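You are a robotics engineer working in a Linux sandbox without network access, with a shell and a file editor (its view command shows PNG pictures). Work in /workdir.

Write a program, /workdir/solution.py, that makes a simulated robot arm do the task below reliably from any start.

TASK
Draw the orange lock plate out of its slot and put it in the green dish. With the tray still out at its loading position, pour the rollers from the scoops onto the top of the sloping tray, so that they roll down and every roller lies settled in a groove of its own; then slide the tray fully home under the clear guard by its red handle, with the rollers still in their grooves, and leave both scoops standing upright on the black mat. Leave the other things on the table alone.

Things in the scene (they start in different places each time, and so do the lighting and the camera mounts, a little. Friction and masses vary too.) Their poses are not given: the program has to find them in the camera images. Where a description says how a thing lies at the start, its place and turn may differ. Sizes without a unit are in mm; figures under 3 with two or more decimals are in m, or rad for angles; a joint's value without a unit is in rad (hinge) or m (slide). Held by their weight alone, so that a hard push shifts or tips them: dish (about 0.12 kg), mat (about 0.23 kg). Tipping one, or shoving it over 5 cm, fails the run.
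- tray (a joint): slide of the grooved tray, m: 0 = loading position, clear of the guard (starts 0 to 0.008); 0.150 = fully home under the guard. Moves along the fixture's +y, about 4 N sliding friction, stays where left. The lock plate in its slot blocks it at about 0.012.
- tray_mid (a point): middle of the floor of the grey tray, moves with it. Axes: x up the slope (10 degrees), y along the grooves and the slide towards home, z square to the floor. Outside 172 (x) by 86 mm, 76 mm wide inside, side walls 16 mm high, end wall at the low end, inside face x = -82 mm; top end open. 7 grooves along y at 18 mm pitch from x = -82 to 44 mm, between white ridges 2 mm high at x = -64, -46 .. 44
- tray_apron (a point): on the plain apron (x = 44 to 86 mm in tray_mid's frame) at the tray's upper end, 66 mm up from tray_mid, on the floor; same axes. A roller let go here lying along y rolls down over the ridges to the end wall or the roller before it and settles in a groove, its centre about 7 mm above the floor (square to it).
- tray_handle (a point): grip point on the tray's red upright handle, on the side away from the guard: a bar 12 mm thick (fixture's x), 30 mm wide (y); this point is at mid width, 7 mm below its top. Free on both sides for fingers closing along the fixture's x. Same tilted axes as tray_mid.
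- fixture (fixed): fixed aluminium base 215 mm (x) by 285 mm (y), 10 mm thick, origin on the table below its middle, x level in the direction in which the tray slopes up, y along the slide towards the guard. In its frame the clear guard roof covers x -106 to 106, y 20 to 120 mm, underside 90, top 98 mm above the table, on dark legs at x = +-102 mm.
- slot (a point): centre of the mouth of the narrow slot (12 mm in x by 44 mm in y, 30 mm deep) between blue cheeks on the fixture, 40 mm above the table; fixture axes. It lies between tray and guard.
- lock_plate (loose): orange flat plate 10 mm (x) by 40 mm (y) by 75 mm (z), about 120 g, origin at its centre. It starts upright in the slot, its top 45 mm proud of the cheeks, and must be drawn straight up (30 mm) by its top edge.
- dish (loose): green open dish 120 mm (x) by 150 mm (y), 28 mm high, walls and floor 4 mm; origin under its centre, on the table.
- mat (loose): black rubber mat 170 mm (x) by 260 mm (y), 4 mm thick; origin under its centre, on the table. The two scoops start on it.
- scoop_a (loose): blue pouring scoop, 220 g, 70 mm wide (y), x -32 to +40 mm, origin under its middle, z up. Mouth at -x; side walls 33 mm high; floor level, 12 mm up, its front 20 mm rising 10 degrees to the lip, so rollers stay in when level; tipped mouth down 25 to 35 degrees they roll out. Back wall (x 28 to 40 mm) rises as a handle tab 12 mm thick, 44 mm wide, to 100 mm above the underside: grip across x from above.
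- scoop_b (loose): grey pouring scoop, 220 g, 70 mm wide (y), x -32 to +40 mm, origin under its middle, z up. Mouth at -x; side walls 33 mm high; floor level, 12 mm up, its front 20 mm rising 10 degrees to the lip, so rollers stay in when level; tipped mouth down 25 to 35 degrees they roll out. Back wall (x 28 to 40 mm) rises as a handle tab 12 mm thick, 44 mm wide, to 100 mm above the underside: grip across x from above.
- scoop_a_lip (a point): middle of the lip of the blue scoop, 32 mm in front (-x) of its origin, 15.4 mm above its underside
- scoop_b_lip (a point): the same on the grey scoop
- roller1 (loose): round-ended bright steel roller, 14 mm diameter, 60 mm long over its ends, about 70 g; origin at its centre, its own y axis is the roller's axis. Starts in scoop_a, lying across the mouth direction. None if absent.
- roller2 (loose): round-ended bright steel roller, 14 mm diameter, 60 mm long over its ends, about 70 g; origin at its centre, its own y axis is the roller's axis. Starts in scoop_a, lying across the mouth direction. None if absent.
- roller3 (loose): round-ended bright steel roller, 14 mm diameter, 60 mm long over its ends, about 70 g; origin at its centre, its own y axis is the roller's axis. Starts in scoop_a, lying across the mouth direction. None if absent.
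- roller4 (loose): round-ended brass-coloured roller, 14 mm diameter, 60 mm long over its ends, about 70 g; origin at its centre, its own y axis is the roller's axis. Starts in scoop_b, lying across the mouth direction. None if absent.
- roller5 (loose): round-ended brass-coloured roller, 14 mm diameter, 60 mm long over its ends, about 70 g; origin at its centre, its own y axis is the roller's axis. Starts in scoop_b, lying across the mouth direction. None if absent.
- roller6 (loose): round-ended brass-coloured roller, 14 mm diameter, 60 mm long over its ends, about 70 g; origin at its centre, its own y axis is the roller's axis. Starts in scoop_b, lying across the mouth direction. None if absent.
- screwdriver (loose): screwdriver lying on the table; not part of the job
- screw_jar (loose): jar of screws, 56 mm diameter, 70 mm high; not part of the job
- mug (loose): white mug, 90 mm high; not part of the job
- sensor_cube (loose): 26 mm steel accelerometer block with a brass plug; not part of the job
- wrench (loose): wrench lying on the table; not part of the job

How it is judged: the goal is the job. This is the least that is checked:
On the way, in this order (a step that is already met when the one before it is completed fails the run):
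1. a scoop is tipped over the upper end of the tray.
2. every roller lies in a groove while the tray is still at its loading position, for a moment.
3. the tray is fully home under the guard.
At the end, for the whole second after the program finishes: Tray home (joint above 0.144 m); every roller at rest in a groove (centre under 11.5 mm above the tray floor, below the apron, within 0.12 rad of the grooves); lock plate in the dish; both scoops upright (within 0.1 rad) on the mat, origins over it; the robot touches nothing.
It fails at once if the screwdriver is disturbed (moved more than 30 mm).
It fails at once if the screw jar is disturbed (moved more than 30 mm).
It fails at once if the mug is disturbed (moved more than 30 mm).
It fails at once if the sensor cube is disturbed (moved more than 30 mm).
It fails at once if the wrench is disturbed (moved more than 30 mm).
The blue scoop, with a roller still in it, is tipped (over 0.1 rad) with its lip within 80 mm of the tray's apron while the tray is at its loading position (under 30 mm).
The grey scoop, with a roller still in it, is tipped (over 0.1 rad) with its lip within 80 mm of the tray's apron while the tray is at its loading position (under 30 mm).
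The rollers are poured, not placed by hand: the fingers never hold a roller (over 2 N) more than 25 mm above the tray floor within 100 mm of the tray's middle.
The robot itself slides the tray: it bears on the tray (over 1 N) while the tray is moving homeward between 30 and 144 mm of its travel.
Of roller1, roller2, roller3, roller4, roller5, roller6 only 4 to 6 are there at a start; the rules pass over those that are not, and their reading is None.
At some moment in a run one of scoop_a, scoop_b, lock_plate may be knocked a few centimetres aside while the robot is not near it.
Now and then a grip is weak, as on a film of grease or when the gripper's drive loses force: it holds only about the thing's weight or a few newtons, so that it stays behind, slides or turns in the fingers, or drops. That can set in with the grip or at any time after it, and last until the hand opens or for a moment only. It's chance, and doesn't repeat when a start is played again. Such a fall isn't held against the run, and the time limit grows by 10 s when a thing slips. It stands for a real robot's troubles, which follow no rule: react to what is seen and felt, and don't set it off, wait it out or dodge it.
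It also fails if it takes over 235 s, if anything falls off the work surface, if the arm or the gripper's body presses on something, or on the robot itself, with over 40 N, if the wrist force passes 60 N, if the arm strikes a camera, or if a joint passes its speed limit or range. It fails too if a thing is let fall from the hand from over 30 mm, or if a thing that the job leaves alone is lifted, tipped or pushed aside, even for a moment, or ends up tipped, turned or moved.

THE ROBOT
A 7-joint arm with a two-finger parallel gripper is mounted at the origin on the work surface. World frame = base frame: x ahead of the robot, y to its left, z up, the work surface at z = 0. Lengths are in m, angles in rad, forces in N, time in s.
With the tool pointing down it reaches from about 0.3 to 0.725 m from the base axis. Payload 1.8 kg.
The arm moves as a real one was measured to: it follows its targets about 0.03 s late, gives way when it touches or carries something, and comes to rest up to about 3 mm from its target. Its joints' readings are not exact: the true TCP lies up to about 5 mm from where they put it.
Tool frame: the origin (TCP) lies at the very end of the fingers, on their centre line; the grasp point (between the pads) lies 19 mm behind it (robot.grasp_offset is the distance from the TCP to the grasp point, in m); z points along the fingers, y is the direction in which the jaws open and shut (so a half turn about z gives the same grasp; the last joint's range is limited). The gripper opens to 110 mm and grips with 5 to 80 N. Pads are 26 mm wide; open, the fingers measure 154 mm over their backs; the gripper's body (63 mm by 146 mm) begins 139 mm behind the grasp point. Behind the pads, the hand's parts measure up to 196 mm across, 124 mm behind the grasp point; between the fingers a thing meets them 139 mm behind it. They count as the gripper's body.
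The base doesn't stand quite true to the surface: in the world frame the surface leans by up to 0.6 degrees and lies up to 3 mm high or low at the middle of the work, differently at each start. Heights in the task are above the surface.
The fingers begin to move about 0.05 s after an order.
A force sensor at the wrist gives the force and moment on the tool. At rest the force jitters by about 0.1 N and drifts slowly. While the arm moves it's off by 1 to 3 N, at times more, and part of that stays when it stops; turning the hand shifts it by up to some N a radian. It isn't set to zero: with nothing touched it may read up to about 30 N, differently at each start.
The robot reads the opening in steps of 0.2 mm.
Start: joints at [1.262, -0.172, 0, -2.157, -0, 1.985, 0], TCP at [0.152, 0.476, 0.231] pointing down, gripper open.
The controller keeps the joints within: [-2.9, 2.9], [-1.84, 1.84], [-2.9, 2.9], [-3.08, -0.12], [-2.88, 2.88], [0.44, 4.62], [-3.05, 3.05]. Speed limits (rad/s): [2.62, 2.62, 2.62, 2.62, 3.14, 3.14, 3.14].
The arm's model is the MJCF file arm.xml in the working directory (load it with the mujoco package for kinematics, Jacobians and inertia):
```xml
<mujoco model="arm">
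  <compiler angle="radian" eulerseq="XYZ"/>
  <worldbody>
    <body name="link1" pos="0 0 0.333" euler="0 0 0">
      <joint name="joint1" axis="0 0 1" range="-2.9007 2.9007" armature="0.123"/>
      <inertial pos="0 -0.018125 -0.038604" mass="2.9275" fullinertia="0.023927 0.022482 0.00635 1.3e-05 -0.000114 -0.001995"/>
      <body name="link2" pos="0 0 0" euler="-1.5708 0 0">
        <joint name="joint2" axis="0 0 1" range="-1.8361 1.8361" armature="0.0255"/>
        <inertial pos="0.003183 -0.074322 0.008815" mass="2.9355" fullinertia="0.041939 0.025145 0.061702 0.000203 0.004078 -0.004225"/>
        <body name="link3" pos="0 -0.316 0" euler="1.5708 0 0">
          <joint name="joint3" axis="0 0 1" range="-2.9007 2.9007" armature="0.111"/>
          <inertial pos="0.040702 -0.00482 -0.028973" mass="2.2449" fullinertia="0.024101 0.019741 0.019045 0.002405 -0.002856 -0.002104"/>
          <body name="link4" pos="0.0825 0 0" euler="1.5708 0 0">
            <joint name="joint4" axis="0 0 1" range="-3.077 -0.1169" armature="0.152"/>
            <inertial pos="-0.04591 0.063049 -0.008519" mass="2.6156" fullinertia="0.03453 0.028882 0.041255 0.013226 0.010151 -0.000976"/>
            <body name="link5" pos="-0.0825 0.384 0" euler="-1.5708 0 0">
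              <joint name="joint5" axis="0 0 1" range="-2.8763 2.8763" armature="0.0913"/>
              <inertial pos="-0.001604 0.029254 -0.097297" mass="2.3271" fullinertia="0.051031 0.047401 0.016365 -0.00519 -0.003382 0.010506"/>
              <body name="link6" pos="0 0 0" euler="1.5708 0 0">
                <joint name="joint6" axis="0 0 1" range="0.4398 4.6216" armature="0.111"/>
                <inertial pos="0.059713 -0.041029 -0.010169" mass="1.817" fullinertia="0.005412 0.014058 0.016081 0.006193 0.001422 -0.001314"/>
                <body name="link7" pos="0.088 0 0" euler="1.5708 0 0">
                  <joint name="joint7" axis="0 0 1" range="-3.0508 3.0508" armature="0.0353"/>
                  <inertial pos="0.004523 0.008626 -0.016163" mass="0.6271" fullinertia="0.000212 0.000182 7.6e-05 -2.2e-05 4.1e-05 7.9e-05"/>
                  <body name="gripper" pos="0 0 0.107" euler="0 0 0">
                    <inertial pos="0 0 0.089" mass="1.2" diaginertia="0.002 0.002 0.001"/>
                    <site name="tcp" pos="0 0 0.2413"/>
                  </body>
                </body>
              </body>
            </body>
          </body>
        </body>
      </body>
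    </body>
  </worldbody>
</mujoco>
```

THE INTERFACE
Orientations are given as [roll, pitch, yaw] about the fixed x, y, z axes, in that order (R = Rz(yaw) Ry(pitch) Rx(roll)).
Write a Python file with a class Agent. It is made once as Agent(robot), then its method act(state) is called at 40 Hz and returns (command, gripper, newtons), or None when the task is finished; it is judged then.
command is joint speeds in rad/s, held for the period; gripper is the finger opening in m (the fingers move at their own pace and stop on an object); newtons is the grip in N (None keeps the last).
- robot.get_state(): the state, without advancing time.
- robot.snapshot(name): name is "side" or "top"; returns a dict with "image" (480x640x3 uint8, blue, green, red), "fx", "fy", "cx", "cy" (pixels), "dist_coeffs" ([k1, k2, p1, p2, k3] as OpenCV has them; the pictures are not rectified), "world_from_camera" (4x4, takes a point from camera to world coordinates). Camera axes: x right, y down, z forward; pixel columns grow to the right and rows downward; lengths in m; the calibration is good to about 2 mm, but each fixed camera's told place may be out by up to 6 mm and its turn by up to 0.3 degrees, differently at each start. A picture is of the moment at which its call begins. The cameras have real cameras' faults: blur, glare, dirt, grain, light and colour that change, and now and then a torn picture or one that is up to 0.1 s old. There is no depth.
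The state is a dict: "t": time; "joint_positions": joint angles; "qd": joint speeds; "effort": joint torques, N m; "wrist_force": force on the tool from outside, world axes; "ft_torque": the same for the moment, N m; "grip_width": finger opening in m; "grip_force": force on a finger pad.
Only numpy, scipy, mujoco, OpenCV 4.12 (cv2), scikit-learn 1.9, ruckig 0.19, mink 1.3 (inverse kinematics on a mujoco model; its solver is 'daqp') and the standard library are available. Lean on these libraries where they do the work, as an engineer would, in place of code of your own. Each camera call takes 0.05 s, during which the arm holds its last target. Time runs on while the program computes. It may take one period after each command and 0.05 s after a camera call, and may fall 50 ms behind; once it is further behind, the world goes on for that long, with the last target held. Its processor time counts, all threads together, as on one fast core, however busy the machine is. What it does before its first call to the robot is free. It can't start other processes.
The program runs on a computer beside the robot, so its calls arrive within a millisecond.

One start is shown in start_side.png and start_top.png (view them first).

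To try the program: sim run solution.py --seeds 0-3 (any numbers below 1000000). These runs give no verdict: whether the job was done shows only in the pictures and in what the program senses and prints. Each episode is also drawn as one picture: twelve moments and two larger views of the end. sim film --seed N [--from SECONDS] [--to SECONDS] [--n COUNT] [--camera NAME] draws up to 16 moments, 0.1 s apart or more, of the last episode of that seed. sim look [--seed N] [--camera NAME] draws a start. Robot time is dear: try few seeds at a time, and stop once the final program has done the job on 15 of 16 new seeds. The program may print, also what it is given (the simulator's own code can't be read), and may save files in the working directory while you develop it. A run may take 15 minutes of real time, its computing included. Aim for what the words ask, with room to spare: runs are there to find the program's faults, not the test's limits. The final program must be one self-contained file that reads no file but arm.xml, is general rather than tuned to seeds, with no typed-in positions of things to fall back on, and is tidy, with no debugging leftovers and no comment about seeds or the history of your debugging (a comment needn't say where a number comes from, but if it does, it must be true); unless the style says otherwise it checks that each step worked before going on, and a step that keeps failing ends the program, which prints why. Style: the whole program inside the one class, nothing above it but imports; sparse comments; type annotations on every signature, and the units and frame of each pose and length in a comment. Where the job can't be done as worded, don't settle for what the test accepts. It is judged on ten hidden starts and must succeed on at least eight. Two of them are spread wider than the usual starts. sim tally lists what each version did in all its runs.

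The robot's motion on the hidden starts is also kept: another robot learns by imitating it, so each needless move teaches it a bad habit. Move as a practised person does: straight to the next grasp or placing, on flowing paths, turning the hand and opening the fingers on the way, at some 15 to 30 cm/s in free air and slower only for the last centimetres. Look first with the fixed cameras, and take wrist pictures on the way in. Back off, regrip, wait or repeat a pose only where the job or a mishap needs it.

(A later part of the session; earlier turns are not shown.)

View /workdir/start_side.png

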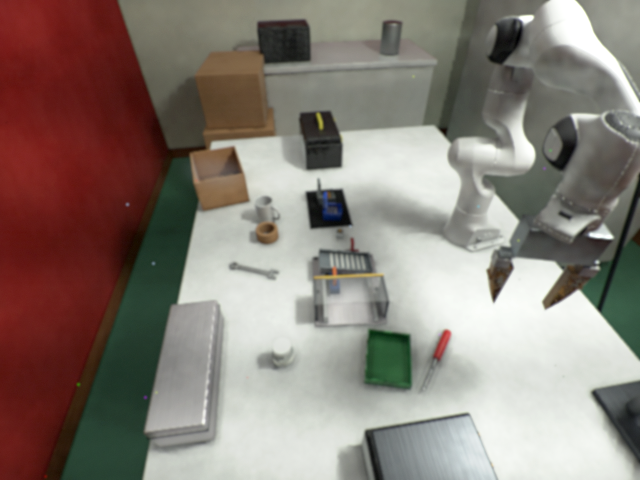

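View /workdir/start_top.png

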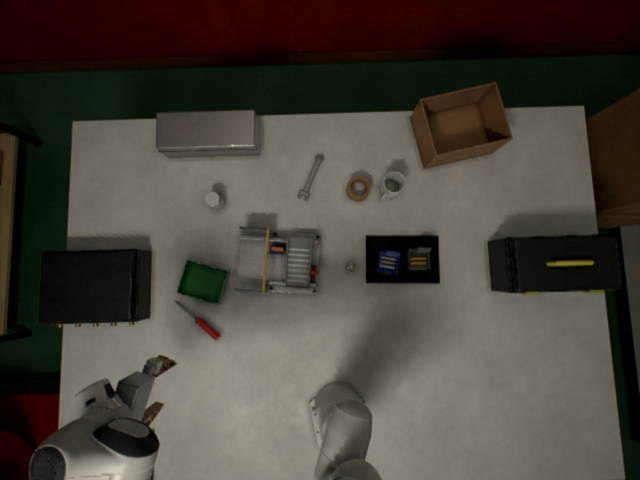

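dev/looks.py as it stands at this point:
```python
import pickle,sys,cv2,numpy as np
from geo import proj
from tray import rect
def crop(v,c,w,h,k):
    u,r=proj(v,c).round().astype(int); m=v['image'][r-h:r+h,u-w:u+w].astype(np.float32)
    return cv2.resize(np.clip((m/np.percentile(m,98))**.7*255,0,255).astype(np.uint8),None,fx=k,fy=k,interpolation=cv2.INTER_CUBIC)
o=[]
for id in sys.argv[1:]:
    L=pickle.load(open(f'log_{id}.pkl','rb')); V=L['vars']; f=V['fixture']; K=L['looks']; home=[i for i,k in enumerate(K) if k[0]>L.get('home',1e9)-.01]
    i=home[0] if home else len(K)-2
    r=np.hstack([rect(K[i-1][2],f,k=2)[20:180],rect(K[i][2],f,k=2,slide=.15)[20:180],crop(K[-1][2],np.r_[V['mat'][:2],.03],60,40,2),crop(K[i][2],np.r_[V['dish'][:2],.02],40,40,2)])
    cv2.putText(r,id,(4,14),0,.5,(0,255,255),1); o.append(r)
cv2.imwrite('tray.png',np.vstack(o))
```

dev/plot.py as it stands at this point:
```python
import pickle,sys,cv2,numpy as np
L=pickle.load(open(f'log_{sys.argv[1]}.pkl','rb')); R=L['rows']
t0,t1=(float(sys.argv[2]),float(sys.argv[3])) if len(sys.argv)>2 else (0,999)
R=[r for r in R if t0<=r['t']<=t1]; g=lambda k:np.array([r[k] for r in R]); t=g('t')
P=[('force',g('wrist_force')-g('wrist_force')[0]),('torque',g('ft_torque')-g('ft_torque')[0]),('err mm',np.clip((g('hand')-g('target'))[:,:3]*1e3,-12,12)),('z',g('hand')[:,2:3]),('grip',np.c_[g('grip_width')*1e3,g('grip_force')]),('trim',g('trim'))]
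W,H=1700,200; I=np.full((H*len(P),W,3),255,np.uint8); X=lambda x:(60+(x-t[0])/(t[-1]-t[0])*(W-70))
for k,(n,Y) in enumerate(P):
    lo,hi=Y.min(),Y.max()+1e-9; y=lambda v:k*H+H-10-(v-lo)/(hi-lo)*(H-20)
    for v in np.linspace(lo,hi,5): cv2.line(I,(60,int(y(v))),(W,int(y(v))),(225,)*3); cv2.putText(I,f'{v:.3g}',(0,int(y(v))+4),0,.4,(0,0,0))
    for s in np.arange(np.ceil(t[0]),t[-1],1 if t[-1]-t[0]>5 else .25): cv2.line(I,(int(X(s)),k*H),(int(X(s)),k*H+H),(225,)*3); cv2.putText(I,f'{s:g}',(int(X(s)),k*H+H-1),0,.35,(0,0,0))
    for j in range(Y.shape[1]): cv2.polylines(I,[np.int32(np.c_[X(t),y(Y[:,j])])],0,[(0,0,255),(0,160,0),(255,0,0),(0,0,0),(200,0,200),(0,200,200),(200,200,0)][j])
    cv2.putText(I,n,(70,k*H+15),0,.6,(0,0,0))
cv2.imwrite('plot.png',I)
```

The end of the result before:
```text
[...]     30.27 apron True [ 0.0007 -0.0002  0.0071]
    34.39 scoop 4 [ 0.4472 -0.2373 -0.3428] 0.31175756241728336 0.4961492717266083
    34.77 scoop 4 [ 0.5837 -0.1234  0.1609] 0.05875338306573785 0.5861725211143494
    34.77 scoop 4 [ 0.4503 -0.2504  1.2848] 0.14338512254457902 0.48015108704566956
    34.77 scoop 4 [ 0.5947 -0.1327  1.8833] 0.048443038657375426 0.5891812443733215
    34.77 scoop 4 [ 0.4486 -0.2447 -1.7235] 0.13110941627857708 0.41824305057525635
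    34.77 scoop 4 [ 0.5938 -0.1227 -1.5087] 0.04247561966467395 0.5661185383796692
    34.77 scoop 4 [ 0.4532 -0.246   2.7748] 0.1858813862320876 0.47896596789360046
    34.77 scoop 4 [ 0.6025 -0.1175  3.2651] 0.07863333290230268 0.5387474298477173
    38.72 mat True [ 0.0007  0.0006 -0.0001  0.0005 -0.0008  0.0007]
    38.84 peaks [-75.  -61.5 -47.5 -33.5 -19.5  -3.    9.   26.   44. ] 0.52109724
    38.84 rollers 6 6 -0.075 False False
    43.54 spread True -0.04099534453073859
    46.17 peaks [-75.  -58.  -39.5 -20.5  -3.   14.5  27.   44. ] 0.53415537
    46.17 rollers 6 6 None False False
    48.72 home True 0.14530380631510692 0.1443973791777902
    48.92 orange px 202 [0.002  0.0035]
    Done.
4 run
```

```bash
cd /workdir/dev; python looks.py 4421669 4400660 4490177 4449938; grep refit out.txt | tail -12; python plot.py 4490177; cd ..; sim film --seed 23 --from 7 --to 9.2 --n 12 --camera top
```

View /workdir/dev/tray.png

```text
    7.89 refit 14 [ 0.4766 -0.2631 -0.1938] 0.5983565105656108 4.812479405339412e-05
    7.92 refit 4 [ 0.4754 -0.3806  0.1881] 0.5238038901201003 3.857186391414343e-05
    19.79 refit 4 [ 0.4754 -0.3806  0.1889] 0.5287843110909987 5.2318500058991315e-05
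    33.24 refit 14 [ 0.4642 -0.262   0.    ] 0.6431212710182972 0.0005113165769757735
    47.59 refit 14 [ 0.4641 -0.2621  0.0015] 0.6365544436427018 0.0004991707405678555
    47.59 refit 4 [ 0.4643 -0.3827 -0.0035] 0.5381786183501307 0.0007894670327828502
    7.92 refit 14 [ 0.4133 -0.2893 -0.0594] 0.613394156538785 0.00010126643916988309
    7.92 refit 4 [ 0.4187 -0.1789 -0.2917] 0.5950092710978502 4.736793573710949e-05
    20.12 refit 14 [ 0.413  -0.289  -0.0567] 0.5213232132438104 0.0004471271705031102
    34.09 refit 4 [ 0.436  -0.1751 -0.1971] -0.11741679215882805 0.006417836311932784
    50.34 refit 14 [ 0.3857 -0.3051 -0.1102] 0.5287222472953446 0.001405993333058618
    50.34 refit 4 [ 0.4476 -0.2371 -0.349 ] 0.3431289565102327 0.000442261133382738
picture: /workdir/pics/part_3_23.png
```

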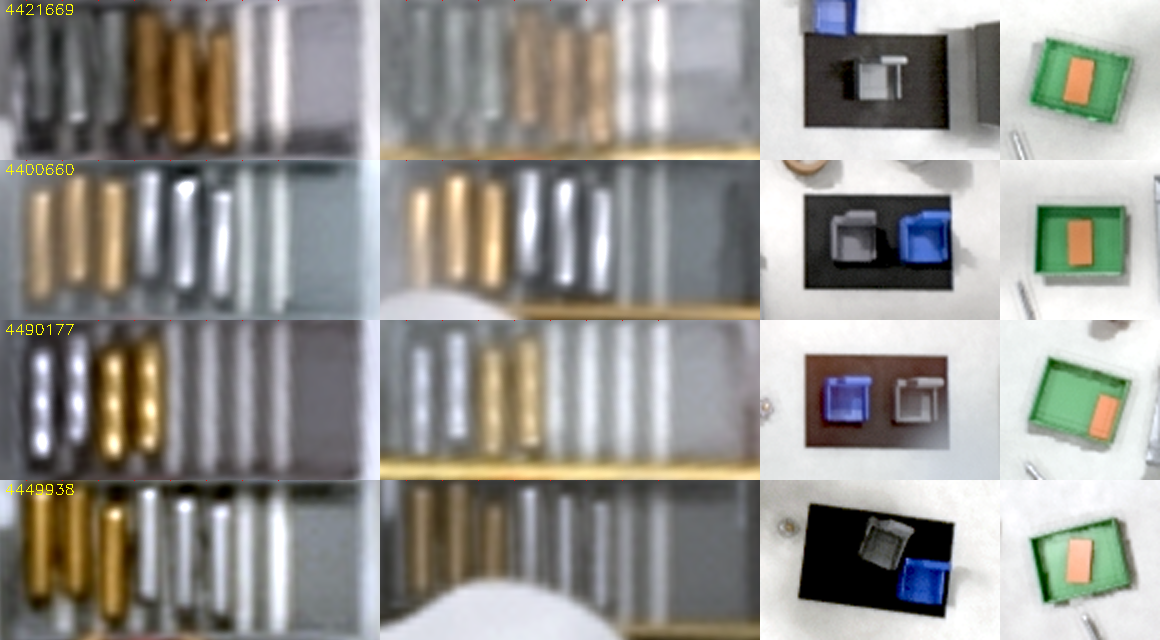

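```bash
cd /workdir/dev; python - <<'E'
import pickle,glob,os,numpy as np
np.set_printoptions(precision=1,suppress=True,linewidth=220)
for f in sorted(glob.glob('log_*.pkl'),key=os.path.getmtime):
    R=pickle.load(open(f,'rb'))['rows']; g=np.array([r['grip_force'] for r in R]); w=np.array([r['grip_width'] for r in R]); t=np.array([r['t'] for r in R])
    for i in range(2,len(g)-12):
        if g[i-1]>35 and g[i]<.75*g[i-1] and g[i-2]<1.2*g[i-1] and w[i+4]<.014 and .006<w[i]:
            print(f,round(t[i],2),'z',round(R[i]['hand'][2],3),g[i-1:i+22],(w[i-1:i+22:4]*1e3))
E
cd ..; sim tally | tail -30
```

```text
log_4428080.pkl 5.58 z 0.164 [40.  28.8 23.5 21.9 21.4 21.2 21.1 21.1 21.1 21.1 21.1 21.1 21.1 21.1 21.1 21.1 21.1 21.1 21.1 21.1 21.1 21.1 21.1] [7.9 8.6 8.6 8.6 8.6 8.6]
log_4408323.pkl 14.84 z 0.074 [60.  44.7 24.8 60.1 60.  60.  60.  60.  60.  60.  60.  60.  60.  60.  60.  60.  60.  60.  60.  60.  60.  60.  60. ] [9.9 9.3 9.3 9.3 9.3 9.3]
log_4668896.pkl 27.28 z 0.116 [60.2 26.8 19.4 60.  60.  60.  60.  60.  60.  60.  60.  60.  60.  60.  60.  60.  60.  60.  60.  60.  60.  60.  60. ] [9.5 9.5 9.5 9.5 9.5 9.5]
log_4759346.pkl 4.15 z 0.055 [40.  22.1  9.2  6.2  5.4  5.1  5.   4.9  4.9  4.9  4.9  4.9  4.9 41.1 40.  40.  40.  40.  40.  40.  40.  40.  40. ] [7.9 9.7 9.7 9.5 7.  7. ]
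log_4721597.pkl 11.85 z 0.031 [60.  33.5 18.1 60.2 60.  60.  60.  60.  60.  60.  60.  60.  60.  60.  60.  60.  60.  60.  60.  60.  60.  60.  60. ] [9.9 9.5 9.5 9.5 9.5 9.5]
log_4561198.pkl 27.06 z 0.116 [60.2 27.2 20.1 60.2 60.  60.  60.  60.  60.  60.  60.  60.  60.  60.  60.  60.  60.  60.  60.  60.  60.  60.  60. ] [9.7 9.5 9.5 9.5 9.5 9.5]
log_4434582.pkl 5.48 z 0.161 [40.  22.1 11.7  9.4 40.  40.  40.  40.  40.  40.  40.  40.  40.  40.  40.  40.  40.  40.  40.  40.  40.  40.  40. ] [7.9 7.7 7.7 7.7 7.7 7.7]
log_4556505.pkl 28.06 z 0.083 [60.2 26.5 18.9 60.1 60.  60.  60.  60.  60.  60.  60.  60.  60.  60.  60.  60.  60.  60.  60.  60.  60.  60.  60. ] [9.7 9.5 9.5 9.5 9.5 9.5]
log_4421669.pkl 12.78 z 0.004 [60.2 24.9 10.9  7.7  6.8  6.5  6.3  6.3  6.3  6.3  6.3  6.3  6.3  6.3  6.3  6.3  6.3  6.3  6.3  6.3  6.3  6.3  6.3] [ 9.7 11.7 11.7 11.7 11.7 11.7]
version 1, dev/grab.py: 2 runs, on seeds 0-1; peak wrist force 0 N, highest fall 0 mm, largest shift of a thing to be left alone 0 mm
version 2, dev/grab.py: 10 runs, on seeds 2-11; peak wrist force 0 N, highest fall 0 mm, largest shift of a thing to be left alone 0 mm
version 3, dev/run.py: 1 runs, on seeds 5; peak wrist force 12 N, highest fall 10 mm, largest shift of a thing to be left alone 0 mm
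version 4, dev/run.py: 8 runs, on seeds 0-7; peak wrist force 15 N, highest fall 11 mm, largest shift of a thing to be left alone 0 mm
version 5, dev/run.py: 4 runs, on seeds 8-11; peak wrist force 12 N, highest fall 16 mm, largest shift of a thing to be left alone 0 mm
version 6, dev/run.py: 4 runs, on seeds 8-11; peak wrist force 12 N, highest fall 12 mm, largest shift of a thing to be left alone 0 mm
version 7, dev/run.py: 8 runs, on seeds 12-19; peak wrist force 12 N, highest fall 11 mm, largest shift of a thing to be left alone 0 mm
version 8, dev/run.py: 4 runs, on seeds 12,20-22; peak wrist force 11 N, highest fall 12 mm, largest shift of a thing to be left alone 0 mm
version 9, dev/run.py: 4 runs, on seeds 12,22-24; peak wrist force 12 N, highest fall 12 mm, largest shift of a thing to be left alone 0 mm
The program as it stands hasn't run.
```

```bash
cd /workdir/dev; cat > p_emu.py <<'E'

Logged = Agent
class Agent(Logged):
    """Dev only: loosens the n-th grip for a while, some time after it was made."""
    def __init__(self, robot):
        super().__init__(robot); self.n = 0; self.was = 0; self.t0 = None; self.sc = None
    def act(self, st):
        out = super().act(st)
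        if out is None: return None
        if self.sc is None:
            self.sc = eval(open('/workdir/dev/scen.txt').read()).get(self.id, (99, 0, 0)); print('scenario', self.sc)
        if self.held and not self.was:
            self.n += 1
            if self.n == self.sc[0]: self.t0, self.w = st['t'], self.held
        self.was = self.held
        if self.t0 is not None and self.sc[1] < st['t'] - self.t0 < self.sc[1] + self.sc[2] and self.opening == 0:
            return out[0], self.w + 0.0035, out[2]
        return out
E
cat > scen.txt <<'E'
{4400660:(2,1.3,.4), 4490177:(3,2.2,.4), 4449938:(1,1.3,.4), 4556505:(4,.7,.5), 4734104:(2,8.2,.4)}
E
cat run.py p_emu.py > emu.py; cd ..; sim run dev/emu.py --seeds 20-24 > dev/out.txt 2>&1; grep -v -e flat -e printed -e drawn -e ' grip ' -e ' sp ' -e ' load '  -e ' fixture ' dev/out.txt
```

```text
seed 20: ran (53.41 s, 0.46 s of it while the program computed)
  peaks (forces smoothed over 0.04 s; joint_speed as a share of its limit): {'wrist_N': 10.58, 'joint_speed': 0.57}
    id 4556505
    scenario (4, 0.7, 0.5)
    1.27 scoop 14 [ 0.5125 -0.4     0.0502] 0.6054437293149129 0.6245744228363037
    1.57 scoop 4 [ 0.4676 -0.29    0.1467] 0.5781062243757703 0.5974928736686707
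    1.57 loads {14: np.int64(1), 4: np.int64(3)}
    4.02 bias [-0.0016 -0.      0.    ]
    7.49 dish True [ 0.0003 -0.0002 -0.0019 -0.0002 -0.001   0.0001]
    7.69 refit 14 [ 0.5125 -0.4     0.0513] 0.6030309506755707 4.99829325055858e-05
    7.72 refit 4 [ 0.4675 -0.29    0.1451] 0.5847715431218925 8.476127846820425e-05
    15.79 apron True [ 0.0003 -0.0007  0.0003]
    19.42 refit 14 [ 0.5125 -0.4     0.0516] 0.6036642807226337 7.043417257807145e-05
    22.22 mat True [ 0.0005  0.0004  0.0011  0.0002 -0.0005  0.0001]
    28.74 apron True [-0.     -0.0014 -0.001 ]
    32.42 refit 4 [ 0.469  -0.3006  0.0811] 0.5118344244083513 0.0013641269123140498
    35.39 mat True [ 0.0006  0.0002  0.0007 -0.0001 -0.0005  0.0002]
    35.52 peaks [-76.5 -62.5 -48.5 -34.5 -23.   -9.    8.5  27.   45. ] 0.41965216
    35.52 rollers 5 4 -0.0765 False False
    40.02 spread True -0.046082044584949015
    42.64 peaks [-76.5 -59.  -41.  -23.   -8.5   9.   27.   45. ] 0.4789369
    42.64 rollers 4 4 None False False
    43.89 WEAK 5.933447778224945 0.011163
    Tray: it slipped out of the fingers.
    46.49 slide 0.06900000000000009
    50.19 home True 0.08559145093324935 0.0809999999999999
    50.42 orange px 192 [0.0035 0.0058]
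    51.82 refit 14 [ 0.5371 -0.4001  0.0881] 0.47509558395529083 0.0011212937673018002
    51.82 refit 4 [ 0.4688 -0.3007  0.0836] 0.5023757952494827 0.0014228110225160922
    Done.
seed 21: ran (57.91 s, 1.18 s of it while the program computed)
  peaks (forces smoothed over 0.04 s; joint_speed as a share of its limit): {'wrist_N': 11.66, 'joint_speed': 0.67}
    id 4734104
    scenario (2, 8.2, 0.4)
    1.75 scoop 14 [ 0.542  -0.2601 -0.1026] 0.6000629625850545 0.7770286798477173
    2.05 scoop 4 [ 0.5619 -0.3868 -0.1756] 0.5267150174122568 0.6635981798171997
    2.05 loads {14: np.int64(3), 4: np.int64(2)}
    4.72 bias [-0.0065  0.0011  0.    ]
    8.00 dish True [ 0.0005 -0.0003 -0.0017  0.     -0.0013  0.0001]
    8.20 refit 14 [ 0.542  -0.26   -0.1025] 0.5916764080589945 2.206243793375262e-05
    8.22 refit 4 [ 0.5618 -0.3868 -0.1744] 0.5287530500052235 6.638663537639074e-05
    16.43 apron True [-0.0001 -0.0002 -0.001 ]
    20.02 refit 4 [ 0.5618 -0.3868 -0.1748] 0.5270315612033347 5.3625771854810815e-05
    20.93 WEAK 11.27814844250679 0.011529000000000001
    Scoop: it slipped out of the fingers.
    23.98 refit 14 [ 0.5827 -0.1804 -0.1105] -0.18875107587966622 0.003456774953654323
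    23.98 scoop 14 [ 0.6691 -0.2221  0.4515] 0.1483329912753808 0.23551084101200104
    23.98 scoop 14 [ 0.658  -0.1901  0.5354] 0.468508757564689 0.7891305088996887
    31.56 mat True [ 0.0005  0.0002  0.0013 -0.0002 -0.0013  0.0004]
    38.33 apron True [-0.0001 -0.0002 -0.0017]
    42.11 refit 14 [ 0.5571 -0.2771 -0.1224] 0.29806295177945297 0.011384216921087301
    42.31 scoop 14 [ 0.6099 -0.2901 -0.0255] 0.4688247266062462 0.6001870632171631
    45.18 mat True [ 0.0007  0.0003  0.0002  0.0002 -0.0008 -0.    ]
    45.31 peaks [-75.  -61.  -47.  -33.  -19.5  -8.    9.   26.5  44.5] 0.4558071
    45.31 rollers 5 5 -0.075 False False
    49.53 spread True -0.046321139862286614
    52.16 peaks [-74.5 -57.  -39.  -21.   -2.5   9.5  27.   45. ] 0.46282297
    52.16 rollers 5 5 None False False
    54.73 home True 0.1450617695031173 0.14454795697404285
    54.93 orange px 223 [0.0041 0.0035]
    56.36 refit 14 [ 0.6099 -0.29   -0.0317] 0.489517583660688 0.00020003371489783135
    56.36 refit 4 [ 0.5534 -0.386  -0.0651] 0.4918000583116404 0.0027016861788700685
    Done.
seed 22: ran (23.16 s, 4.36 s of it while the program computed)
  peaks (forces smoothed over 0.04 s; joint_speed as a share of its limit): {'wrist_N': 6.91, 'joint_speed': 0.58}
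    id 4400660
    scenario (2, 1.3, 0.4)
    1.88 scoop 14 [ 0.5528 -0.2912 -0.0701] 0.6315327791415095 0.7964613437652588
    2.08 scoop 4 [ 0.5503 -0.1699  0.0239] 0.5943444382290262 0.6914096474647522
    2.08 loads {14: np.int64(3), 4: np.int64(3)}
    3.91 bias [-0.0019 -0.0001  0.    ]
    7.03 dish True [ 0.0005 -0.0001 -0.0012  0.0003 -0.0012  0.0001]
    7.23 refit 14 [ 0.5527 -0.2912 -0.0706] 0.6280728812852904 3.158399529733665e-05
    7.26 refit 4 [ 0.5503 -0.1699  0.0242] 0.5969549081868083 7.105021830238953e-05
    12.81 WEAK 11.405304819345474 0.011529000000000001
    Scoop: it slipped out of the fingers.
    15.38 refit 4 [ 0.5502 -0.1736 -0.0129] 0.03012608355103341 0.003878963314083005
    15.38 scoop 4 [ 0.5372 -0.1929 -0.0111] 0.020017062175714084 0.3299558758735657
    15.38 scoop 4 [ 0.5764 -0.0407 -0.5131] 0.06853968738814387 0.5343111753463745
    15.38 scoop 4 [ 0.5988 -0.1548  2.2775] 0.03139706504789419 0.3227576017379761
    15.38 scoop 4 [ 0.7443 -0.2957  1.6807] 0.11428196633519194 0.481447696685791
    15.38 scoop 4 [ 0.5381 -0.1722 -1.6422] 0.010993859771474712 0.2804746925830841
    15.38 scoop 4 [ 0.746  -0.2933 -1.8003] 0.12137709057233692 0.5754468441009521
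    15.38 scoop 4 [ 0.5509 -0.2092  3.0983] 0.19354808318825212 0.3307672142982483
    15.38 scoop 4 [ 0.586  -0.0437  3.3954] 0.18657126438794236 0.4955957531929016
    Scoop: it is not to be seen standing upright.
    17.12 refit 4 [ 0.5525 -0.1673  0.0644] 0.03915719529898454 0.003605838347760868
    17.12 scoop 4 [ 0.5859 -0.16    0.7552] 0.034052084884325984 0.30008044838905334
    17.12 scoop 4 [ 0.5769 -0.0408 -0.516 ] 0.06922747525115425 0.5328023433685303
    17.12 scoop 4 [ 0.5965 -0.1576  2.3341] 0.02959447913161717 0.35796383023262024
    17.12 scoop 4 [ 0.5781 -0.0493  0.8763] 0.07503095179864183 0.47680675983428955
    17.12 scoop 4 [ 0.5993 -0.1519 -2.1594] 0.03323851706069714 0.28033414483070374
    17.12 scoop 4 [ 0.5829 -0.0417 -0.7717] 0.08207680726766609 0.4988897740840912
    17.12 scoop 4 [ 0.6021 -0.1568  2.522 ] 0.03724839138867864 0.33876505494117737
    17.12 scoop 4 [ 0.586  -0.0436  3.3959] 0.18209368626778877 0.4933725595474243
    Scoop: it is not to be seen standing upright.
    18.88 refit 4 [ 0.5484 -0.1739  0.0911] 0.0278027885671267 0.004858838583522371
    18.88 scoop 4 [ 0.5915 -0.1586  0.9003] 0.04944201519846059 0.35119831562042236
    18.88 scoop 4 [ 0.5779 -0.0409 -0.5183] 0.06837831131383598 0.5230024456977844
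    18.88 scoop 4 [ 0.5959 -0.1589  2.342 ] 0.04261511019798114 0.4108656644821167
    18.88 scoop 4 [ 0.5741 -0.0432  0.9136] 0.10456590785912434 0.4584609568119049
    18.88 scoop 4 [ 0.5989 -0.1519 -2.2192] 0.04641595021595757 0.32993945479393005
    18.88 scoop 4 [ 0.3595 -0.1705 -1.5585] 0.03657001651702252 0.5047318935394287
    18.88 scoop 4 [ 0.5965 -0.1596  2.3796] 0.046750688765225035 0.3877672851085663
    18.88 scoop 4 [ 0.5828 -0.0382  4.0441] 0.07978970239758121 0.4711952805519104
    Scoop: it is not to be seen standing upright.
    20.43 refit 4 [ 0.5509 -0.1711 -0.0024] 0.02643847352785167 0.0015191566520357375
    20.43 scoop 4 [ 0.5387 -0.1936 -0.0061] 0.0287362428814687 0.3424757719039917
    20.43 scoop 4 [ 0.5779 -0.0508 -0.0536] 0.1594351608786252 0.5377865433692932
    20.43 scoop 4 [ 0.5941 -0.1583  2.3029] 0.027030119417595477 0.34344273805618286
    20.43 scoop 4 [ 0.5778 -0.0494  0.8745] 0.07198094028335111 0.4718613624572754
    20.43 scoop 4 [ 0.5455 -0.1731 -1.6586] 0.017221124979651448 0.28496217727661133
    20.43 scoop 4 [ 0.3534 -0.1723 -1.4778] 0.036451572542879895 0.5143936276435852
    20.43 scoop 4 [ 0.5969 -0.157   2.3735] 0.021753517868403738 0.3235113024711609
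    20.43 scoop 4 [ 0.5855 -0.0431  3.413 ] 0.17918032866842193 0.48743152618408203
    Scoop: it is not to be seen standing upright.
    Stopped: Scoop: it is not to be seen standing upright, and trying again does not help.
seed 23: ran (38.05 s, 4.83 s of it while the program computed)
  peaks (forces smoothed over 0.04 s; joint_speed as a share of its limit): {'wrist_N': 9.88, 'joint_speed': 0.47}
    id 4490177
    scenario (3, 2.2, 0.4)
    1.78 scoop 14 [ 0.4767 -0.2631 -0.193 ] 0.5937515570168399 0.7934055924415588
    2.06 scoop 4 [ 0.4753 -0.3806  0.1893] 0.526299288008111 0.5825604200363159
    2.06 loads {14: np.int64(2), 4: np.int64(2)}
    4.16 bias [-0.0034  0.0005  0.    ]
    7.31 dish True [ 0.0005 -0.0003 -0.0013  0.     -0.0009 -0.0001]
    7.51 refit 14 [ 0.4766 -0.2631 -0.194 ] 0.5971618039050393 5.3943998112506106e-05
    7.53 refit 4 [ 0.4753 -0.3806  0.1901] 0.5236791066179769 4.595138026917555e-05
    15.78 apron True [ 0.0001 -0.0002 -0.    ]
    19.41 refit 4 [ 0.4753 -0.3806  0.1908] 0.524978995718786 8.285168936781036e-05
    22.38 mat True [ 0.0007  0.0003 -0.0001  0.0001 -0.0009  0.0001]
    27.21 WEAK 11.29745677113533 0.011529000000000001
    Scoop: it slipped out of the fingers.
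    29.76 refit 4 [ 0.4796 -0.3861  0.4005] 0.040755032679094305 0.009429461360716929
    29.76 scoop 4 [ 0.3712 -0.4076  0.5807] -0.4041353474426115 0.38147661089897156
    29.76 scoop 4 [ 0.6691 -0.2345 -0.1676] 0.200207553144917 0.1452476680278778
    29.76 scoop 4 [ 0.4134 -0.437   1.5742] -0.26043015652531176 0.4184946119785309
    29.76 scoop 4 [ 0.2988 -0.3298  1.5415] 0.06445335056275325 0.1253465861082077
    29.76 scoop 4 [ 0.4093 -0.3705 -1.3942] -0.33846395459393075 0.32953619956970215
    29.76 scoop 4 [ 0.2938 -0.3427 -1.8345] 0.022334290898606945 0.12496350705623627
    29.76 scoop 4 [ 0.4258 -0.4013  3.1176] -0.12324294269180447 0.3773114085197449
    29.76 scoop 4 [ 0.2981 -0.3268  3.0897] 0.04189525862164112 0.1219223141670227
    Scoop: it is not to be seen standing upright.
    31.68 refit 4 [ 0.4766 -0.3834  0.3372] 0.03677944918978149 0.005406635289937052
    31.68 scoop 4 [ 0.3716 -0.4084  0.5873] -0.3784080190549015 0.3817673325538635
    31.68 scoop 4 [ 0.6699 -0.2357 -0.0964] 0.18537094545892963 0.14440806210041046
    31.68 scoop 4 [ 0.4133 -0.4415  1.5705] -0.1935921415419477 0.4138466715812683
    31.68 scoop 4 [ 0.3008 -0.3315  1.6369] 0.0434633319839135 0.12279721349477768
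    31.68 scoop 4 [ 0.4098 -0.3707 -1.4281] -0.30395784922873004 0.32375192642211914
    31.68 scoop 4 [ 0.6911 -0.2404 -1.7628] 0.1795720753396418 0.13490791618824005
    31.68 scoop 4 [ 0.4256 -0.4017  3.1202] -0.09696027380922412 0.3762131929397583
    31.68 scoop 4 [ 0.3005 -0.3268  3.1028] 0.03258692063291946 0.11354891210794449
    Scoop: it is not to be seen standing upright.
    33.50 refit 4 [ 0.4789 -0.3799  0.1932] 0.03337926486768594 0.0037097499560646333
    33.50 scoop 4 [ 0.3717 -0.4082  0.5904] -0.4030936411788433 0.38202160596847534
    33.50 scoop 4 [ 0.6685 -0.2343 -0.2113] 0.2078507040855908 0.10468985885381699
    33.50 scoop 4 [ 0.4133 -0.437   1.571 ] -0.22544061019324313 0.4150123596191406
    33.50 scoop 4 [ 0.2961 -0.3315  1.475 ] 0.05079874916128102 0.11077619343996048
    33.50 scoop 4 [ 0.4094 -0.3705 -1.3896] -0.3378289544060389 0.32646164298057556
    33.50 scoop 4 [ 0.298  -0.2866 -1.5224] 0.04479540002576454 0.12088126689195633
    33.50 scoop 4 [ 0.4255 -0.4019  3.1353] -0.09983983082456094 0.3744290769100189
    33.50 scoop 4 [ 0.2979 -0.3264  3.073 ] 0.04239308979597678 0.11873829364776611
    Scoop: it is not to be seen standing upright.
    35.56 refit 4 [ 0.4722 -0.381   0.2319] 0.026945062026658806 0.0033422456460680955
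    35.56 scoop 4 [ 0.3709 -0.4083  0.5753] -0.3941733613643812 0.38189053535461426
    35.56 scoop 4 [ 0.2916 -0.3312  0.1622] 0.03748048643245916 0.11351989954710007
    35.56 scoop 4 [ 0.4133 -0.4371  1.5704] -0.21145135512520308 0.4121662676334381
    35.56 scoop 4 [ 0.2992 -0.3296  1.549 ] 0.06279701139575966 0.12010639160871506
    35.56 scoop 4 [ 0.4094 -0.3701 -1.3993] -0.3314550185385303 0.32444292306900024
    35.56 scoop 4 [ 0.6205 -0.2846 -2.0052] 0.07284851300436845 0.11912936717271805
    35.56 scoop 4 [ 0.4261 -0.402   3.1113] -0.1053930350772525 0.37077951431274414
    35.56 scoop 4 [ 0.2977 -0.3265  3.0984] 0.04552169166230713 0.11888378113508224
    Scoop: it is not to be seen standing upright.
    Stopped: Scoop: it is not to be seen standing upright, and trying again does not help.
seed 24: ran (76.47 s, 2.82 s of it while the program computed)
  peaks (forces smoothed over 0.04 s; joint_speed as a share of its limit): {'wrist_N': 10.29, 'joint_speed': 0.78}
    id 4449938
    scenario (1, 1.3, 0.4)
    1.98 scoop 14 [ 0.4134 -0.2893 -0.0567] 0.6027819495722957 0.808691680431366
    2.20 scoop 4 [ 0.4187 -0.1789 -0.2913] 0.581637188017853 0.7637850046157837
    2.20 loads {14: np.int64(3), 4: np.int64(3)}
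    4.40 bias [0.0016 0.     0.    ]
    5.80 WEAK 8.721988946199417 0.009516
    Lock plate: it slipped out of the fingers.
    9.07 orange px 37 [ 0.1013 -0.0766]
    9.07 plate [0.5723 0.3714 0.7022] [0.04  0.075 0.01 ] 0.0 0.9350180505415162
    16.57 dish True [ 0.0004 -0.0004  0.0012 -0.0006 -0.0004  0.    ]
    16.80 refit 14 [ 0.4133 -0.2893 -0.0578] 0.6151544507371383 6.367430008095741e-05
    16.82 refit 4 [ 0.4187 -0.1789 -0.2916] 0.5935140030194359 2.235197894109227e-05
    25.38 apron True [ 0.0006 -0.0003  0.0063]
    29.10 refit 14 [ 0.413  -0.2892 -0.0533] 0.5363272238847612 0.00040290760438398235
    32.35 mat True [ 0.0005  0.0006  0.0004  0.0007 -0.0009  0.0012]
    38.65 apron True [ 0.0023 -0.0002  0.0241]
    42.65 mat True [ 0.0004  0.0004  0.0327  0.     -0.0009  0.0001]
    Scoop: it does not sit on the apron.
    46.35 refit 14 [ 0.4204 -0.3036 -0.0313] 0.2834577022252289 0.009989846844997862
    46.35 scoop 14 [ 0.4204 -0.3172 -0.0182] 0.2792475011169908 0.47942569851875305
    46.35 scoop 14 [ 0.4125 -0.3891 -0.4647] -0.02317786319193904 0.2714238464832306
    46.35 scoop 14 [ 0.4229 -0.3205  1.5328] 0.41504796813717093 0.5838527679443359
    46.35 scoop 14 [ 0.3805 -0.1378  1.4612] 0.2558693588709753 0.273614764213562
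    46.35 scoop 14 [ 0.4239 -0.3134 -1.59  ] 0.34213524178232857 0.46493157744407654
    46.35 scoop 14 [ 0.3801 -0.132  -1.6766] -0.2560348040110898 0.26648083329200745
    46.35 scoop 14 [ 0.4296 -0.3106  3.1066] 0.24047104687483956 0.4462548494338989
    46.35 scoop 14 [ 0.4705 -0.415   2.8173] 0.2030825973821938 0.27318137884140015
    Scoop: the fingers missed it.
    55.09 refit 14 [ 0.4255 -0.3207  1.4451] 0.3005477898397948 0.0037101932668611266
    55.09 scoop 14 [ 0.4256 -0.3206  1.4157] 0.29725606940475113 0.47554609179496765
    55.09 scoop 14 [ 0.2458 -0.5059  1.0531] 0.05165878239438115 0.28464770317077637
    55.09 scoop 14 [ 0.4317 -0.3145  3.053 ] 0.24341575576989527 0.4721636474132538
    55.09 scoop 14 [ 0.257  -0.5005  2.5899] 0.08018260071194727 0.23906125128269196
    55.09 scoop 14 [ 0.4218 -0.3095 -0.1195] 0.35693991549778226 0.49977096915245056
    55.09 scoop 14 [ 0.2487 -0.4969  0.7272] 0.12785886005285618 0.23592621088027954
    55.09 scoop 14 [ 0.4264 -0.3103  4.6007] 0.14036346911511632 0.4170611500740051
    55.09 scoop 14 [ 0.2646 -0.4382  4.8388] 0.016640822329817007 0.24035002291202545
    Scoop: the fingers missed it.
    63.53 refit 14 [ 0.4254 -0.3206  1.4268] 0.2985130309856884 0.0004061460022863492
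    Scoop: the fingers missed it.
    71.11 refit 14 [ 0.4253 -0.3207  1.4307] 0.29532141521505884 0.0005382731948343769
    Scoop: the fingers missed it.
    Stopped: Scoop: the fingers missed it, and trying again does not help.
5 run
```

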